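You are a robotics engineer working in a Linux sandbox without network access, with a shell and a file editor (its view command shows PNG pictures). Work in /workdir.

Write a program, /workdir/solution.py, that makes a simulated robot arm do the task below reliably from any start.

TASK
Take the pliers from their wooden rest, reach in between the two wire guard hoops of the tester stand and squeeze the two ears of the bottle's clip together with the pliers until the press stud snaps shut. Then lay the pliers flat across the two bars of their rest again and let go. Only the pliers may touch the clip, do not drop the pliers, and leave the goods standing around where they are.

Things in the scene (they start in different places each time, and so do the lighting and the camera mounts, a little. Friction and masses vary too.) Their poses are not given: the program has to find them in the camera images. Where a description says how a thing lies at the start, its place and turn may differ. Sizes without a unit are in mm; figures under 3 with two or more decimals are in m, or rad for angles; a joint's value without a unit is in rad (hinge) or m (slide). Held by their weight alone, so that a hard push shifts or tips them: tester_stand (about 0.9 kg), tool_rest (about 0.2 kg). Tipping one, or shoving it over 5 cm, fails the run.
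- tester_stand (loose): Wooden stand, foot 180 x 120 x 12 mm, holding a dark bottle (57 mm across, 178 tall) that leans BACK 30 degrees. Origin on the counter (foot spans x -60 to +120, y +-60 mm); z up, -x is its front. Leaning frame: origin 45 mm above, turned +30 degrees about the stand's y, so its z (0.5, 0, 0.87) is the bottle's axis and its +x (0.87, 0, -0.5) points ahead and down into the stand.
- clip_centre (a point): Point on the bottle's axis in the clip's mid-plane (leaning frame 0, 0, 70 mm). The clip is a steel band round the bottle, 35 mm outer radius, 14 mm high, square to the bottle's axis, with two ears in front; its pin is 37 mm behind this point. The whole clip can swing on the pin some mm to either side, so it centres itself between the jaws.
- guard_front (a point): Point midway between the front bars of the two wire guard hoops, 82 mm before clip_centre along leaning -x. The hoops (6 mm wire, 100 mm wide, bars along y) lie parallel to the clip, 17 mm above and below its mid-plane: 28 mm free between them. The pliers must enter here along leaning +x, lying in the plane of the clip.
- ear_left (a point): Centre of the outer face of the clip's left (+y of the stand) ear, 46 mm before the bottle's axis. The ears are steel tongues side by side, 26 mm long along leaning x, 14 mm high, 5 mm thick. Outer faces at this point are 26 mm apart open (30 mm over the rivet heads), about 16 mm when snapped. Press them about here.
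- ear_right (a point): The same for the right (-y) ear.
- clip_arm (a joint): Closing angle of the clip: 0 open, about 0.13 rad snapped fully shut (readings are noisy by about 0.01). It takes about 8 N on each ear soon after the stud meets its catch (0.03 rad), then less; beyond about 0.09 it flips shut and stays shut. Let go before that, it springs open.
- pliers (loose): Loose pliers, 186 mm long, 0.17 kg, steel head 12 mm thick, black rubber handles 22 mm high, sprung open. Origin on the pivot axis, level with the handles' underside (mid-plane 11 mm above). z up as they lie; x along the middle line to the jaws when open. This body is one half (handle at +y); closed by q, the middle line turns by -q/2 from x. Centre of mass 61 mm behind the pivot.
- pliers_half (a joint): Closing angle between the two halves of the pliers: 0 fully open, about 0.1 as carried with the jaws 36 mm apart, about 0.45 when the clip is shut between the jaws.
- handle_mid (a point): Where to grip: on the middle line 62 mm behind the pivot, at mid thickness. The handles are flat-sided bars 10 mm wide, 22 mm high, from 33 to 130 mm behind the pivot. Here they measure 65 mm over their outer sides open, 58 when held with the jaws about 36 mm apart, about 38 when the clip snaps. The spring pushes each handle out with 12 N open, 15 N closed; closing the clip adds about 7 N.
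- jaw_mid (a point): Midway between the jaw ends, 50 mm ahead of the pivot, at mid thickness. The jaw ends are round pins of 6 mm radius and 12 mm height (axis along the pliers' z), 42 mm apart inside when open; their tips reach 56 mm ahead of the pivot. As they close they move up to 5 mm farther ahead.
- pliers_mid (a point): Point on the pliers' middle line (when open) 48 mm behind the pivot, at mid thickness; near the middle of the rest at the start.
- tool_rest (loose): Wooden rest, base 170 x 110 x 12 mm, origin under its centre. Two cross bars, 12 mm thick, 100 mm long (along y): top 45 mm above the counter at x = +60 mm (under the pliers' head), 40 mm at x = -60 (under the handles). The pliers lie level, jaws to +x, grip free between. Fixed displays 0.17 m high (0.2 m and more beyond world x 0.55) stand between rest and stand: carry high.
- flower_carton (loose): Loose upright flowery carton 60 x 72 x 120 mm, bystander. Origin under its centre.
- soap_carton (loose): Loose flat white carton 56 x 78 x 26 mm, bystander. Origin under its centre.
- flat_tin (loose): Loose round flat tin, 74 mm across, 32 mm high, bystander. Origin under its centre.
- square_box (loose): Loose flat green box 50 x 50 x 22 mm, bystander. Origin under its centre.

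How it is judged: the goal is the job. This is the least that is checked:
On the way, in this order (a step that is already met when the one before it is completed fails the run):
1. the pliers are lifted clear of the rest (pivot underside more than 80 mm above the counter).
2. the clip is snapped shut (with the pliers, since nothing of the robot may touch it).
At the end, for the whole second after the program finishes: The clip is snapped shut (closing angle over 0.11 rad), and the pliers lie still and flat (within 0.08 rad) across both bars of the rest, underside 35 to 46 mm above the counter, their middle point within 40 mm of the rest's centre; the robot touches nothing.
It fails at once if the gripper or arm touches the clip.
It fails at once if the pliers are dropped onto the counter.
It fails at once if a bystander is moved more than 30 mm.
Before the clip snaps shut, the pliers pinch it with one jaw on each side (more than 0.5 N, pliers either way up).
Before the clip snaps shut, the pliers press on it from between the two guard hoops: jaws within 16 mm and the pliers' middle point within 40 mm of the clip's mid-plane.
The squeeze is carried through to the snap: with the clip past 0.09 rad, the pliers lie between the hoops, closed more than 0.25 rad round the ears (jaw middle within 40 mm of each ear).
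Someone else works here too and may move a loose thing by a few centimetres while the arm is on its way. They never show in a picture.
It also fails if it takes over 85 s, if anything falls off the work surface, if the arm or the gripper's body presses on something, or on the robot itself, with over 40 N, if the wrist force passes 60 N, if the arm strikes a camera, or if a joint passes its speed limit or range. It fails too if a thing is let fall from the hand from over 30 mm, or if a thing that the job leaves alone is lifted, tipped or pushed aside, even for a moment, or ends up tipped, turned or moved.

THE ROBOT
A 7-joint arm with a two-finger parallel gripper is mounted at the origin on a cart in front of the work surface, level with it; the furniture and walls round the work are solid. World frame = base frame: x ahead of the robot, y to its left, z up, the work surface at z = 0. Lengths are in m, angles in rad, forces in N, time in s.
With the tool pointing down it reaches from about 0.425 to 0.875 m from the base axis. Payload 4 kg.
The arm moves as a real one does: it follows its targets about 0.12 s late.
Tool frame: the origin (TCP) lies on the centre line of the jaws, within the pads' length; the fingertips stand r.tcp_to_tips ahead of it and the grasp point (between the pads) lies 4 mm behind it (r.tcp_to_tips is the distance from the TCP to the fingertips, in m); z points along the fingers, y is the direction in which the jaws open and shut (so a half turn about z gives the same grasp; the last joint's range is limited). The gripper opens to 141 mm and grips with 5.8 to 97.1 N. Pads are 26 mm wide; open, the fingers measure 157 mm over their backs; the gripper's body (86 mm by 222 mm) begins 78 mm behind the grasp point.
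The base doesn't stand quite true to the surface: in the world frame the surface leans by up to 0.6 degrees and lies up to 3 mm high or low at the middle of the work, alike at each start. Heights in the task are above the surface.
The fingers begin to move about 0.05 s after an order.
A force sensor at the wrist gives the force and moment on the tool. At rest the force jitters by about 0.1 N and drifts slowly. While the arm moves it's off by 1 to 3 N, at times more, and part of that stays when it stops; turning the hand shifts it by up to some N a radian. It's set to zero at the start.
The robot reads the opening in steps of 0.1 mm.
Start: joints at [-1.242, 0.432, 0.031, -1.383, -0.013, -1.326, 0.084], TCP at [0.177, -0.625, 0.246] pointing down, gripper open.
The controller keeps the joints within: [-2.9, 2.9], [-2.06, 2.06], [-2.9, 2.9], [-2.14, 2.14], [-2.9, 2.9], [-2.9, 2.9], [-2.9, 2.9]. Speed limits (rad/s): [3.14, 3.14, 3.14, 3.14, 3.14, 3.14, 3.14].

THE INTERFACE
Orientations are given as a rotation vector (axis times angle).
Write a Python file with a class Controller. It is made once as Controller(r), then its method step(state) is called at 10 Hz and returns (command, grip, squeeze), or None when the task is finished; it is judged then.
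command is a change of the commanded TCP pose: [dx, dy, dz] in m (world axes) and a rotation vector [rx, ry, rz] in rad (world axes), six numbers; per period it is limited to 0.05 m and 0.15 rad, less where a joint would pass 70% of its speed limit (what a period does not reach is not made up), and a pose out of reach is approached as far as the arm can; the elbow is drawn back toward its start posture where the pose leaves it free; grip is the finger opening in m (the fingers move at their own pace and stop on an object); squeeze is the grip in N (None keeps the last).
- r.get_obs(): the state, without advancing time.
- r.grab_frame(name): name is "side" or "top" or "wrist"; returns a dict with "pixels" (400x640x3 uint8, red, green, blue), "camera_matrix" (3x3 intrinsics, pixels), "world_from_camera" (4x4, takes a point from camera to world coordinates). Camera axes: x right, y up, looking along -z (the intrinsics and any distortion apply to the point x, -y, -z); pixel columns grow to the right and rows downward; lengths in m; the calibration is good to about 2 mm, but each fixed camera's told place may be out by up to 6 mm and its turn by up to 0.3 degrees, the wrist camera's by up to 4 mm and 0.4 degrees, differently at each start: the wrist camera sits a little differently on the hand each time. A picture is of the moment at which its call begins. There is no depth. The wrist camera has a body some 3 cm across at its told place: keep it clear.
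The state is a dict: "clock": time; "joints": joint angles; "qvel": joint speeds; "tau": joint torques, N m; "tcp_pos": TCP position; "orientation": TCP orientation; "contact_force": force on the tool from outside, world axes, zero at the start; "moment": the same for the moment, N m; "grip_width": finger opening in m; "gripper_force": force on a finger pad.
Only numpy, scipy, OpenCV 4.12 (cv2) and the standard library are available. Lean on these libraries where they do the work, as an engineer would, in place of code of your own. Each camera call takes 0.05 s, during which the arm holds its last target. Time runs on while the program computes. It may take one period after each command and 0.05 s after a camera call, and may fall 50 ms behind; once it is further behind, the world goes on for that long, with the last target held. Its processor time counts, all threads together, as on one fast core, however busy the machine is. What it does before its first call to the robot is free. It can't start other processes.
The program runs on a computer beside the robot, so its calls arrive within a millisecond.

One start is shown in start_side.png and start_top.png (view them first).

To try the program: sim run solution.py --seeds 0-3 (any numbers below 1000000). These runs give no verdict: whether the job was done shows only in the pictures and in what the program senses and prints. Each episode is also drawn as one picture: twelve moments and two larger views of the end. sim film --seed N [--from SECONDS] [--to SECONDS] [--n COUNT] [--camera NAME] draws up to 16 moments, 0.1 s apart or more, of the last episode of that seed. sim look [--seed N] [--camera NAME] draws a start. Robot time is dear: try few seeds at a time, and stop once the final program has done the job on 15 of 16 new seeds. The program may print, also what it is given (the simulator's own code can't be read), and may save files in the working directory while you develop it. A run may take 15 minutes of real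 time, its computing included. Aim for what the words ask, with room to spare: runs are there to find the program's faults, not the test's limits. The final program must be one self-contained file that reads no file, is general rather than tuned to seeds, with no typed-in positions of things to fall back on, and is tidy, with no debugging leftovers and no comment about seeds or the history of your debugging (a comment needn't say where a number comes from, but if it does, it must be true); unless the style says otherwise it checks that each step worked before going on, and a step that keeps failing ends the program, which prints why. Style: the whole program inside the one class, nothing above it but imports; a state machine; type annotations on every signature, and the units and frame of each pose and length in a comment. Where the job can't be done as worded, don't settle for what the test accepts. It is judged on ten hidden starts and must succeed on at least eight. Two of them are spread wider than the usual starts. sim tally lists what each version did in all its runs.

View /workdir/start_side.png

View /workdir/start_top.png

```bash
cd /workdir; ls -la; sim --help; sim run --help; sim look --help; sim film --help; nproc; python3 -V
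```

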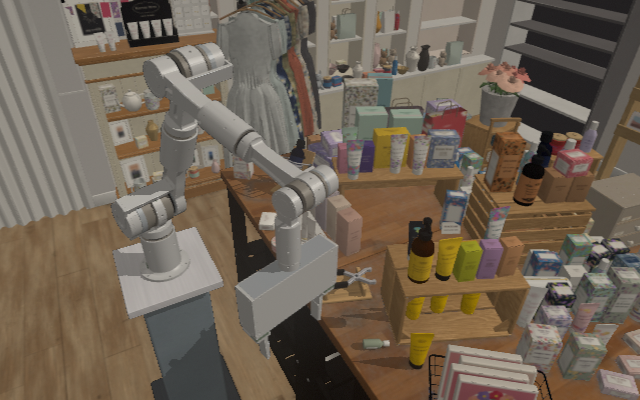

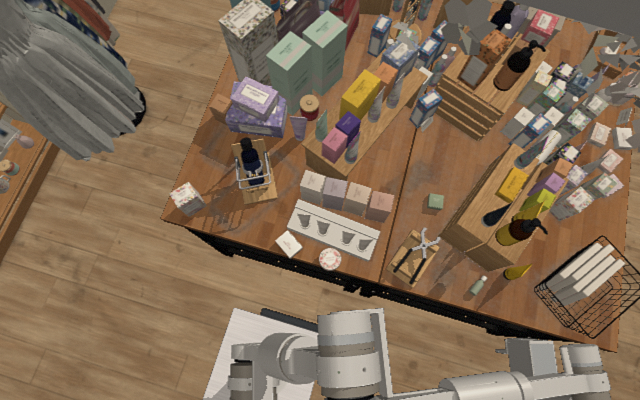

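```text
total 804
drwxr-xr-x  3 agent agent   4096 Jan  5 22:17 .
drwxr-xr-x 23 root  root    4096 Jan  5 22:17 ..
drwxr-xr-x  2 agent agent   4096 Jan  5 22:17 pics
-rw-r--r--  1 agent agent 363051 Jan  1  1970 start_side.png
-rw-r--r--  1 agent agent 443247 Jan  1  1970 start_top.png
usage: sim [-h] {run,look,film,tally} ...

positional arguments:
  {run,look,film,tally}

options:
  -h, --help            show this help message and exit
usage: sim run [-h] [--seeds SEEDS] [--film] program

positional arguments:
  program

options:
  -h, --help     show this help message and exit
  --seeds SEEDS
  --film
usage: sim look [-h] [--seed SEED] [--camera CAMERA]

options:
  -h, --help       show this help message and exit
  --seed SEED
  --camera CAMERA
usage: sim film [-h] [--seed SEED] [--from START] [--to STOP] [--n N]
                [--camera CAMERA]

options:
  -h, --help       show this help message and exit
  --seed SEED
  --from START
  --to STOP
  --n N
  --camera CAMERA
4
Python 3.13.15
```

```bash
cd /workdir; for s in 1 2 3 4 5 6; do sim look --seed $s --camera top; done; sim look --seed 1 --camera wrist; ls pics; python3 -c "import cv2,scipy,matplotlib; print(1)"
```

```text
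picture: /workdir/pics/look_1.png
picture: /workdir/pics/look_2.png
picture: /workdir/pics/look_3.png
picture: /workdir/pics/look_4.png
picture: /workdir/pics/look_5.png
picture: /workdir/pics/look_6.png
picture: /workdir/pics/look_7.png
look_1.png
look_2.png
look_3.png
look_4.png
look_5.png
look_6.png
look_7.png
Traceback (most recent call last):
  File "<string>", line 1, in <module>
    import cv2,scipy,matplotlib; print(1)
    ^^^^^^^^^^^^^^^^^^^^^^^^^^^
ModuleNotFoundError: No module named 'matplotlib'
```

```bash
cd /workdir; python3 -c "
import cv2,numpy as np
I=[cv2.imread(f'pics/look_{i}.png') for i in range(1,8)]
print([i.shape for i in I])
cv2.imwrite('a.png',np.vstack([np.hstack(I[0:2]),np.hstack(I[2:4]),np.hstack(I[4:6])]))
a=cv2.imread('start_top.png')[100:320,150:500]
cv2.imwrite('b.png',cv2.resize(a,None,fx=4,fy=4,interpolation=cv2.INTER_CUBIC))
"
```

View /workdir/a.png

View /workdir/b.png

View /workdir/pics/look_7.png

```text
[(400, 640, 3), (400, 640, 3), (400, 640, 3), (400, 640, 3), (400, 640, 3), (400, 640, 3), (400, 640, 3)]
```

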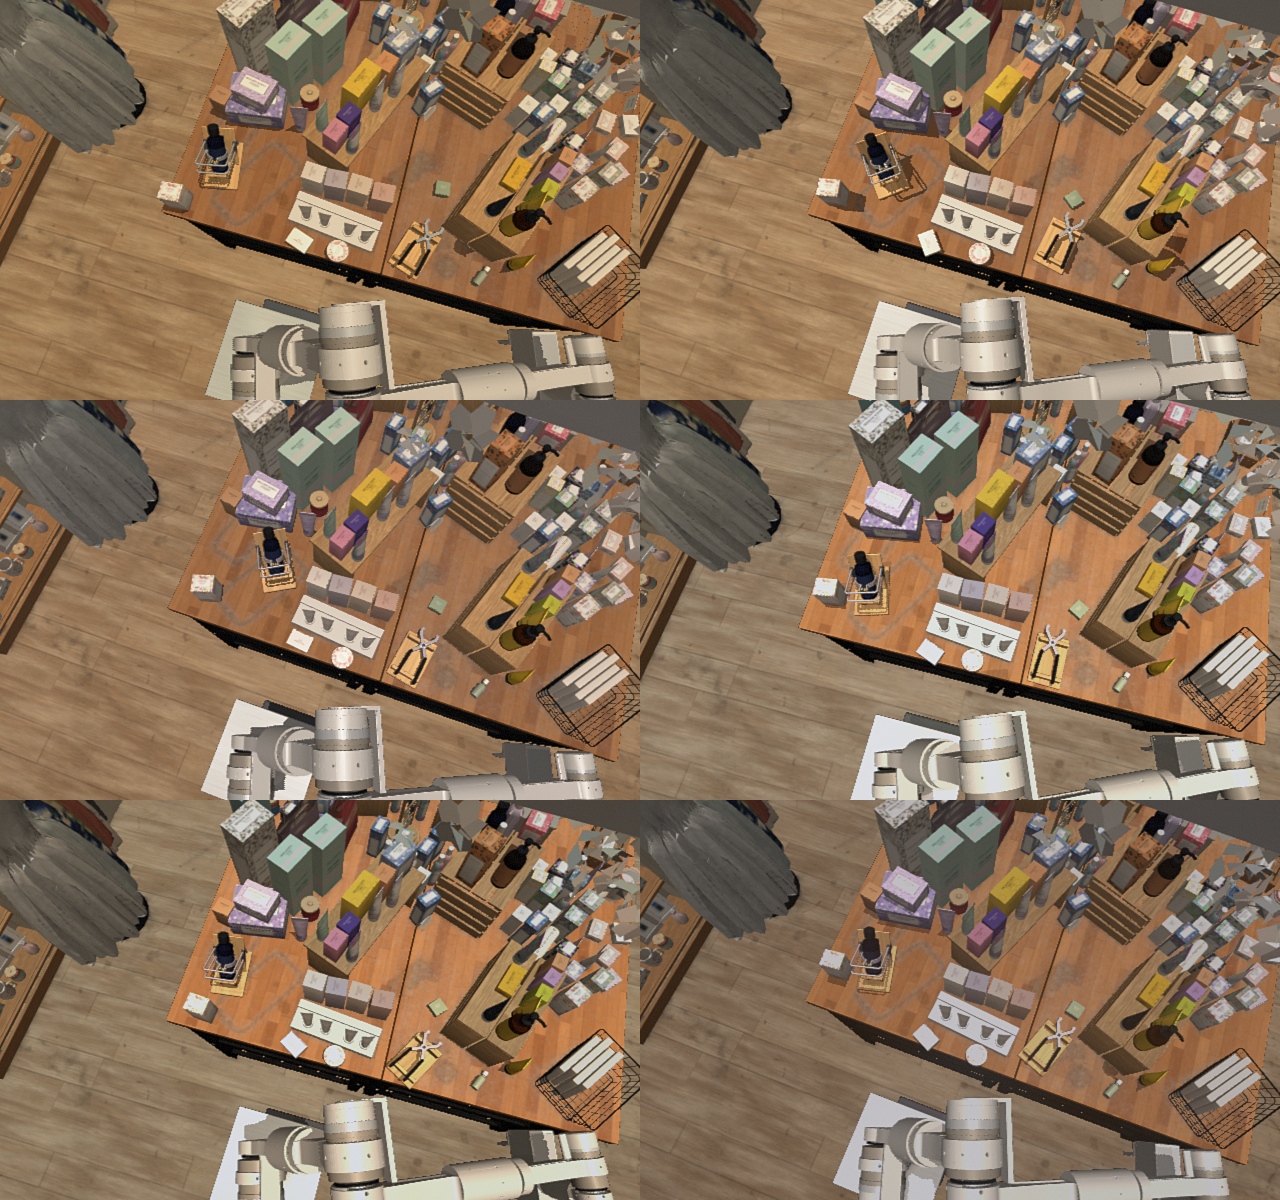

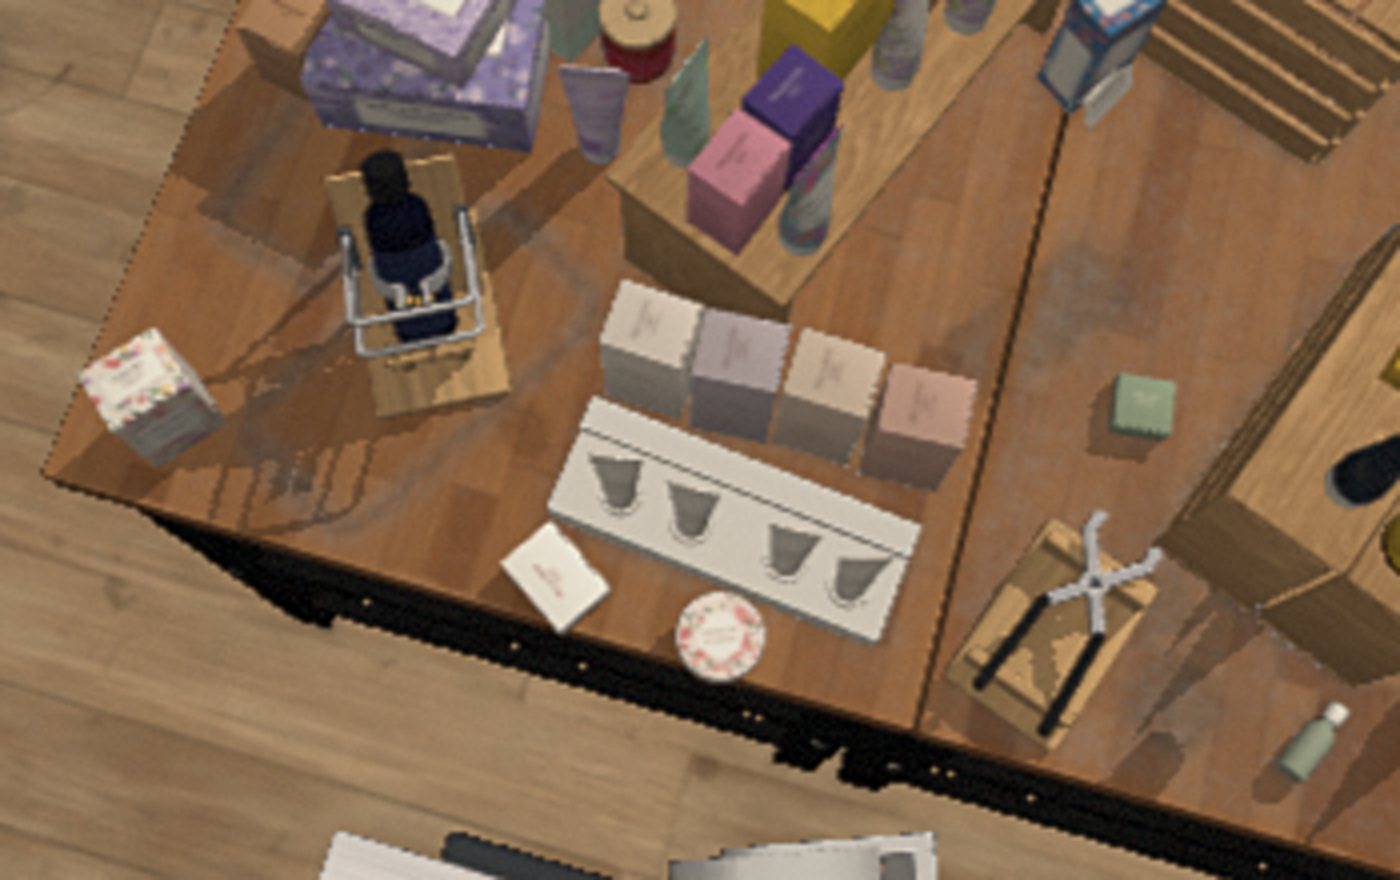

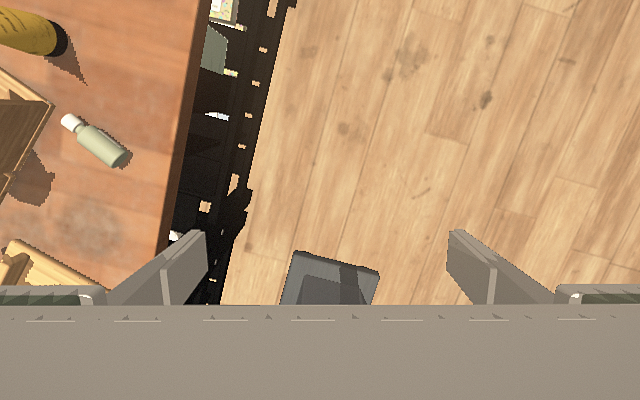

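```bash
cd /workdir; mkdir -p d; cat > p0.py <<'E'
import numpy as np, pickle, time
from scipy.spatial.transform import Rotation as R
class Controller:
    def __init__(s,r):
        s.r=r
    def step(s,st):
        np.set_printoptions(precision=4,suppress=True)
        print(st, s.r.tcp_to_tips, [a for a in dir(s.r) if a[0]!='_'])
        F={n:s.r.grab_frame(n) for n in ('top','side','wrist')}
        for n,f in F.items(): print(n,f.keys(),f['camera_matrix'],f['world_from_camera'],sep='\n')
        T=np.eye(4);T[:3,:3]=R.from_rotvec(st['orientation']).as_matrix();T[:3,3]=st['tcp_pos']
        print(T);print(np.linalg.inv(T)@F['wrist']['world_from_camera'])
        pickle.dump((st,F),open('d/start.pkl','wb'))
        return None
E
sim run p0.py --seeds 0
```

```text
seed 0: ran (1.45 s)
  peaks (forces smoothed over 0.04 s; joint_speed as a share of its limit): {'wrist_N': 0.02, 'joint_speed': 0.0}
  printed:
    {'clock': 0.0, 'joints': array([-1.2452,  0.4325,  0.0342, -1.3882, -0.0132, -1.3237,  0.0856]), 'qvel': array([-0.0009, -0.0006, -0.0007, -0.0001,  0.0007,  0.0017, -0.    ]), 'tau': array([ -0.1647, -44.1871,  -2.0803,  14.6805,  -1.6166,  -0.1551,
             0.0152]), 'tcp_pos': array([ 0.1766, -0.6243,  0.2442]), 'orientation': array([-2.5022,  1.8953,  0.0021]), 'contact_force': array([0., 0., 0.]), 'moment': array([-0.0035, -0.0022, -0.0052]), 'gripper_force': 0.0, 'grip_width': 0.140535} 0.008 ['Unreachable', 'get_obs', 'grab_frame', 'tcp_to_tips']
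    top
    dict_keys(['pixels', 'camera_matrix', 'world_from_camera'])
    [[403.1825   0.     319.692 ]
     [  0.     403.1825 198.5351]
     [  0.       0.       1.    ]]
    [[ 0.2979  0.9141 -0.2751  0.1949]
     [-0.9546  0.287  -0.0799 -0.1029]
     [ 0.0059  0.2864  0.9581  1.3699]
     [ 0.      0.      0.      1.    ]]
    side
    dict_keys(['pixels', 'camera_matrix', 'world_from_camera'])
    [[448.4734   0.     308.0211]
     [  0.     448.4734 195.5354]
     [  0.       0.       1.    ]]
    [[ 0.8722  0.2925 -0.392  -0.1154]
     [-0.4887  0.4921 -0.7204 -1.2222]
     [-0.0178  0.82    0.5721  1.0629]
     [ 0.      0.      0.      1.    ]]
    wrist
    dict_keys(['pixels', 'camera_matrix', 'world_from_camera'])
    [[357.4278   0.     322.6018]
     [  0.     357.4278 201.2798]
     [  0.       0.       1.    ]]
    [[-0.9626  0.2632  0.0649  0.2025]
     [-0.2711 -0.9331 -0.2362 -0.6968]
     [-0.0016 -0.2449  0.9695  0.4319]
     [ 0.      0.      0.      1.    ]]
    [[ 0.2709 -0.9626  0.0005  0.1766]
     [-0.9626 -0.2709  0.0029 -0.6243]
     [-0.0026 -0.0013 -1.      0.2442]
     [ 0.      0.      0.      1.    ]]
    [[ 0.0003  0.9702  0.2424  0.0763]
     [ 1.     -0.0003  0.0002 -0.0056]
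     [ 0.0003  0.2424 -0.9702 -0.1879]
     [ 0.      0.      0.      1.    ]]
1 run
```

```bash
cd /workdir; cat > u.py <<'E'
import numpy as np, cv2, pickle
from scipy.spatial.transform import Rotation as R
np.set_printoptions(precision=4,suppress=True,linewidth=160)
def proj(f,P):
    T=f['world_from_camera'];c=(np.asarray(P)-T[:3,3])@T[:3,:3]*[1,-1,-1];p=c@f['camera_matrix'].T
    return p[...,:2]/p[...,2:]
def back(f,uv,z):
    T=f['world_from_camera'];d=T[:3,:3]@(np.linalg.solve(f['camera_matrix'],[*uv,1])*[1,-1,-1]);return T[:3,3]+d*(z-T[2,3])/d[2]
def rect(f,o,ex,ey,xr,yr,res):
    X,Y=np.meshgrid(np.arange(xr[0],xr[1],res),np.arange(yr[1],yr[0],-res))
    p=proj(f,np.array(o)+X[...,None]*np.array(ex)+Y[...,None]*np.array(ey)).astype('f4')
    return cv2.remap(f['pixels'][...,::-1],p,None,cv2.INTER_CUBIC)
E
python3 -c "
from u import *
st,F=pickle.load(open('d/start.pkl','rb'))
f=F['top']
print(np.abs(cv2.imread('start_top.png')[...,::-1].astype(int)-f['pixels']).mean())
a=rect(f,[0,0,0],[1,0,0],[0,1,0],(.2,1),(-.7,.7),.00125)
for x in range(0,a.shape[1],80): cv2.line(a,(x,0),(x,2000),(0,255,0))
for x in range(0,a.shape[0],80): cv2.line(a,(0,x),(2000,x),(0,255,0))
cv2.imwrite('a.png',a)
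print(back(f,(423.5,245),.057),back(f,(403,277),.06),back(f,(244,203.5),.012),back(f,(277,198),.012))
"
```

View /workdir/a.png

```text
25.5985234375
[ 0.522  -0.3669  0.057 ] [ 0.4004 -0.327   0.06  ] [0.4883 0.2576 0.012 ] [0.5418 0.154  0.012 ]
```

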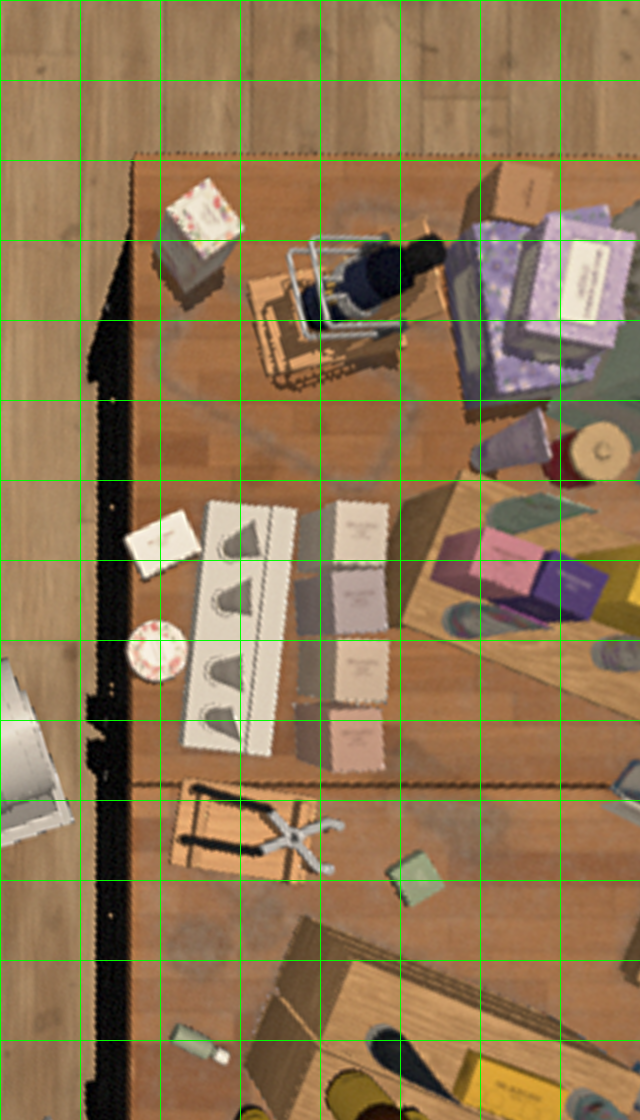

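```bash
cd /workdir; cat > base.txt <<'E'
import numpy as np, pickle, time
from scipy.spatial.transform import Rotation as R
class Controller:
    def __init__(s,r):
        s.r=r; s.g=s.run(); s.st=r.get_obs(); s.p=s.st['tcp_pos'].copy(); s.R=R.from_rotvec(s.st['orientation']); s.grip=.14; s.sq=40; s.log=[]
        np.set_printoptions(precision=4,suppress=True,linewidth=200)
    def step(s,st):
        s.st=st
        c=next(s.g,None)
        if c is None:
            pickle.dump(s.log,open(s.out,'wb')); return None
        return c,s.grip,s.sq
    def ori(s,yaw,t=0): return R.from_euler('ZYX',[yaw,t,180],degrees=True)
    def move(s,p,Q,v=.25):
        p=np.array(p);p0=s.p.copy();R0=s.R;w=(Q*R0.inv()).as_rotvec()
        n=int(max(np.linalg.norm(p-p0)/v,np.linalg.norm(w)/.7,.5)*10)+1
        for i in range(1,n+1):
            a=.5-.5*np.cos(np.pi*i/n);q=p0+a*(p-p0);Rq=R.from_rotvec(a*w)*R0
            c=np.r_[q-s.p,(Rq*s.R.inv()).as_rotvec()];s.p=q;s.R=Rq
            yield c
    def wait(s,n):
        for i in range(n): yield np.zeros(6)
    def snap(s):
        yield from s.wait(6)
        st=s.r.get_obs();s.log.append((st,{n:s.r.grab_frame(n) for n in ('wrist','top','side')}))
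        print(round(st['clock'],1),st['tcp_pos'],st['tcp_pos']-s.p,(R.from_rotvec(st['orientation'])*s.R.inv()).as_rotvec(),st['joints'],st['contact_force'],st['grip_width'],st['gripper_force'])
E
cat base.txt > p1.py; cat >> p1.py <<'E'
    out='d/p1.pkl'
    def run(s):
        yield from s.move([.2,-.6,.33],s.R)
        yield from s.move([.45,-.336,.33],s.ori(-8)); yield from s.snap()
        yield from s.move([.48,-.336,.2],s.ori(-8)); yield from s.snap()
        s.grip=.1
        yield from s.move([.485,-.336,.12],s.ori(-8)); yield from s.snap()
        yield from s.move([.485,-.336,.33],s.ori(-8))
        s.grip=.06
        yield from s.move([.5,0,.33],s.ori(0))
        yield from s.move([.52,.29,.33],s.ori(15)); yield from s.snap()
        S=R.from_euler('ZY',[15,30],degrees=True);c=np.array([.583,.305,.045])+S.apply([0,0,.07])
        yield from s.move(c+S.apply([-.16,0,.12]),s.ori(15,15)); yield from s.snap()
        yield from s.move(c+S.apply([-.16,0,.12]),s.ori(15,30)); yield from s.snap()
        yield from s.move(c+S.apply([-.16,0,.06]),s.ori(15,30)); yield from s.snap()
        yield from s.move(c+S.apply([-.16,0,.0]),s.ori(15,30)); yield from s.snap()
        yield from s.move(c+S.apply([-.22,0,.0]),s.ori(15,30)); yield from s.snap()
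        yield from s.move(c+S.apply([-.22,0,.0]),s.ori(15,5)); yield from s.snap()
E
sim run p1.py --seeds 0; cat > m.py <<'E'
from u import *
import sys
L=pickle.load(open(sys.argv[1],'rb'))
I=[F[sys.argv[2]]['pixels'][...,::-1] for s,F in L]
if len(I)%2:I.append(I[0]*0)
cv2.imwrite('a.png',np.vstack([np.hstack(I[i:i+2]) for i in range(0,len(I),2)]))
E
python3 m.py d/p1.pkl wrist
```

View /workdir/a.png

```text
seed 0: ran (19.5 s)
  peaks (forces smoothed over 0.04 s; joint_speed as a share of its limit): {'wrist_N': 4.24, 'joint_speed': 0.3}
  printed:
    2.9 [ 0.4471 -0.3411  0.3322] [-0.0029 -0.0051  0.0022] [-0.0031 -0.0017 -0.0073] [-0.7368  0.2035  0.2124 -1.4997 -0.0448 -1.44   -0.3761] [-0.9484 -0.6587 -0.0451] 0.139995 0.0
    4.2 [ 0.4771 -0.3393  0.2019] [-0.0029 -0.0033  0.0019] [-0.0014  0.0009 -0.0037] [-0.635   0.325   0.1297 -1.6434 -0.0466 -1.1762 -0.3507] [-1.2619 -0.8568  0.1325] 0.139995 0.0
    5.6 [ 0.4847 -0.3366  0.1217] [-0.0003 -0.0006  0.0017] [-0.0011 -0.0013  0.0016] [-0.5787  0.4122  0.0704 -1.7193 -0.0337 -1.0095 -0.3583] [-1.4086 -0.7034 -0.1097] 0.100035 0.0
    9.8 [0.5208 0.2858 0.3323] [ 0.0008 -0.0042  0.0023] [-0.0031 -0.0009 -0.0031] [ 0.3691  0.2603  0.2833 -1.4289 -0.0755 -1.4638  0.3929] [-1.2227 -0.6393  0.3899] 0.05994 0.0
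    11.2 [0.5415 0.2927 0.292 ] [ 0.0005 -0.0011  0.0025] [ 0.0004 -0.0033  0.0017] [ 0.3901  0.5     0.2402 -1.1892 -0.0267 -1.7083  0.352 ] [-1.4192 -0.7665  0.0273] 0.05994 0.0
    12.6 [0.5405 0.2943 0.292 ] [-0.0004  0.0006  0.0024] [ 0.0014 -0.0025  0.0049] [ 0.3872  0.6951  0.2575 -0.9324  0.0151 -2.0222  0.3643] [-1.2997 -0.4918  0.7747] 0.05994 0.0
    13.9 [0.5128 0.2839 0.2399] [ 0.0009 -0.002   0.0023] [ 0.0002 -0.0025  0.0003] [ 0.404   0.6514  0.2004 -1.1289  0.0439 -1.8666  0.3351] [-1.6329 -0.6763  0.7183] 0.05994 0.0
    15.2 [0.4833 0.2769 0.1881] [ 0.0003 -0.0013  0.0025] [ 0.0004 -0.003   0.0018] [ 0.4291  0.6274  0.1598 -1.2929  0.0635 -1.7242  0.3129] [-1.3093 -0.6841  0.7825] 0.05994 0.0
    16.6 [0.434  0.2617 0.2179] [ 0.0013 -0.0031  0.0023] [ 0.     -0.003  -0.0025] [ 0.457   0.5152  0.1269 -1.4099  0.0972 -1.7159  0.3141] [-1.9029 -1.009   0.4926] 0.05994 0.0
    18.1 [0.434  0.2617 0.2183] [ 0.0012 -0.003   0.0026] [-0.0009 -0.0037 -0.002 ] [ 0.593   0.2379  0.0302 -1.7231  0.0219 -1.2599  0.3554] [-1.2818 -0.7067  0.3262] 0.05994 0.0
seed 0 drawn, picture: /workdir/pics/film_2_0.png
1 run
```

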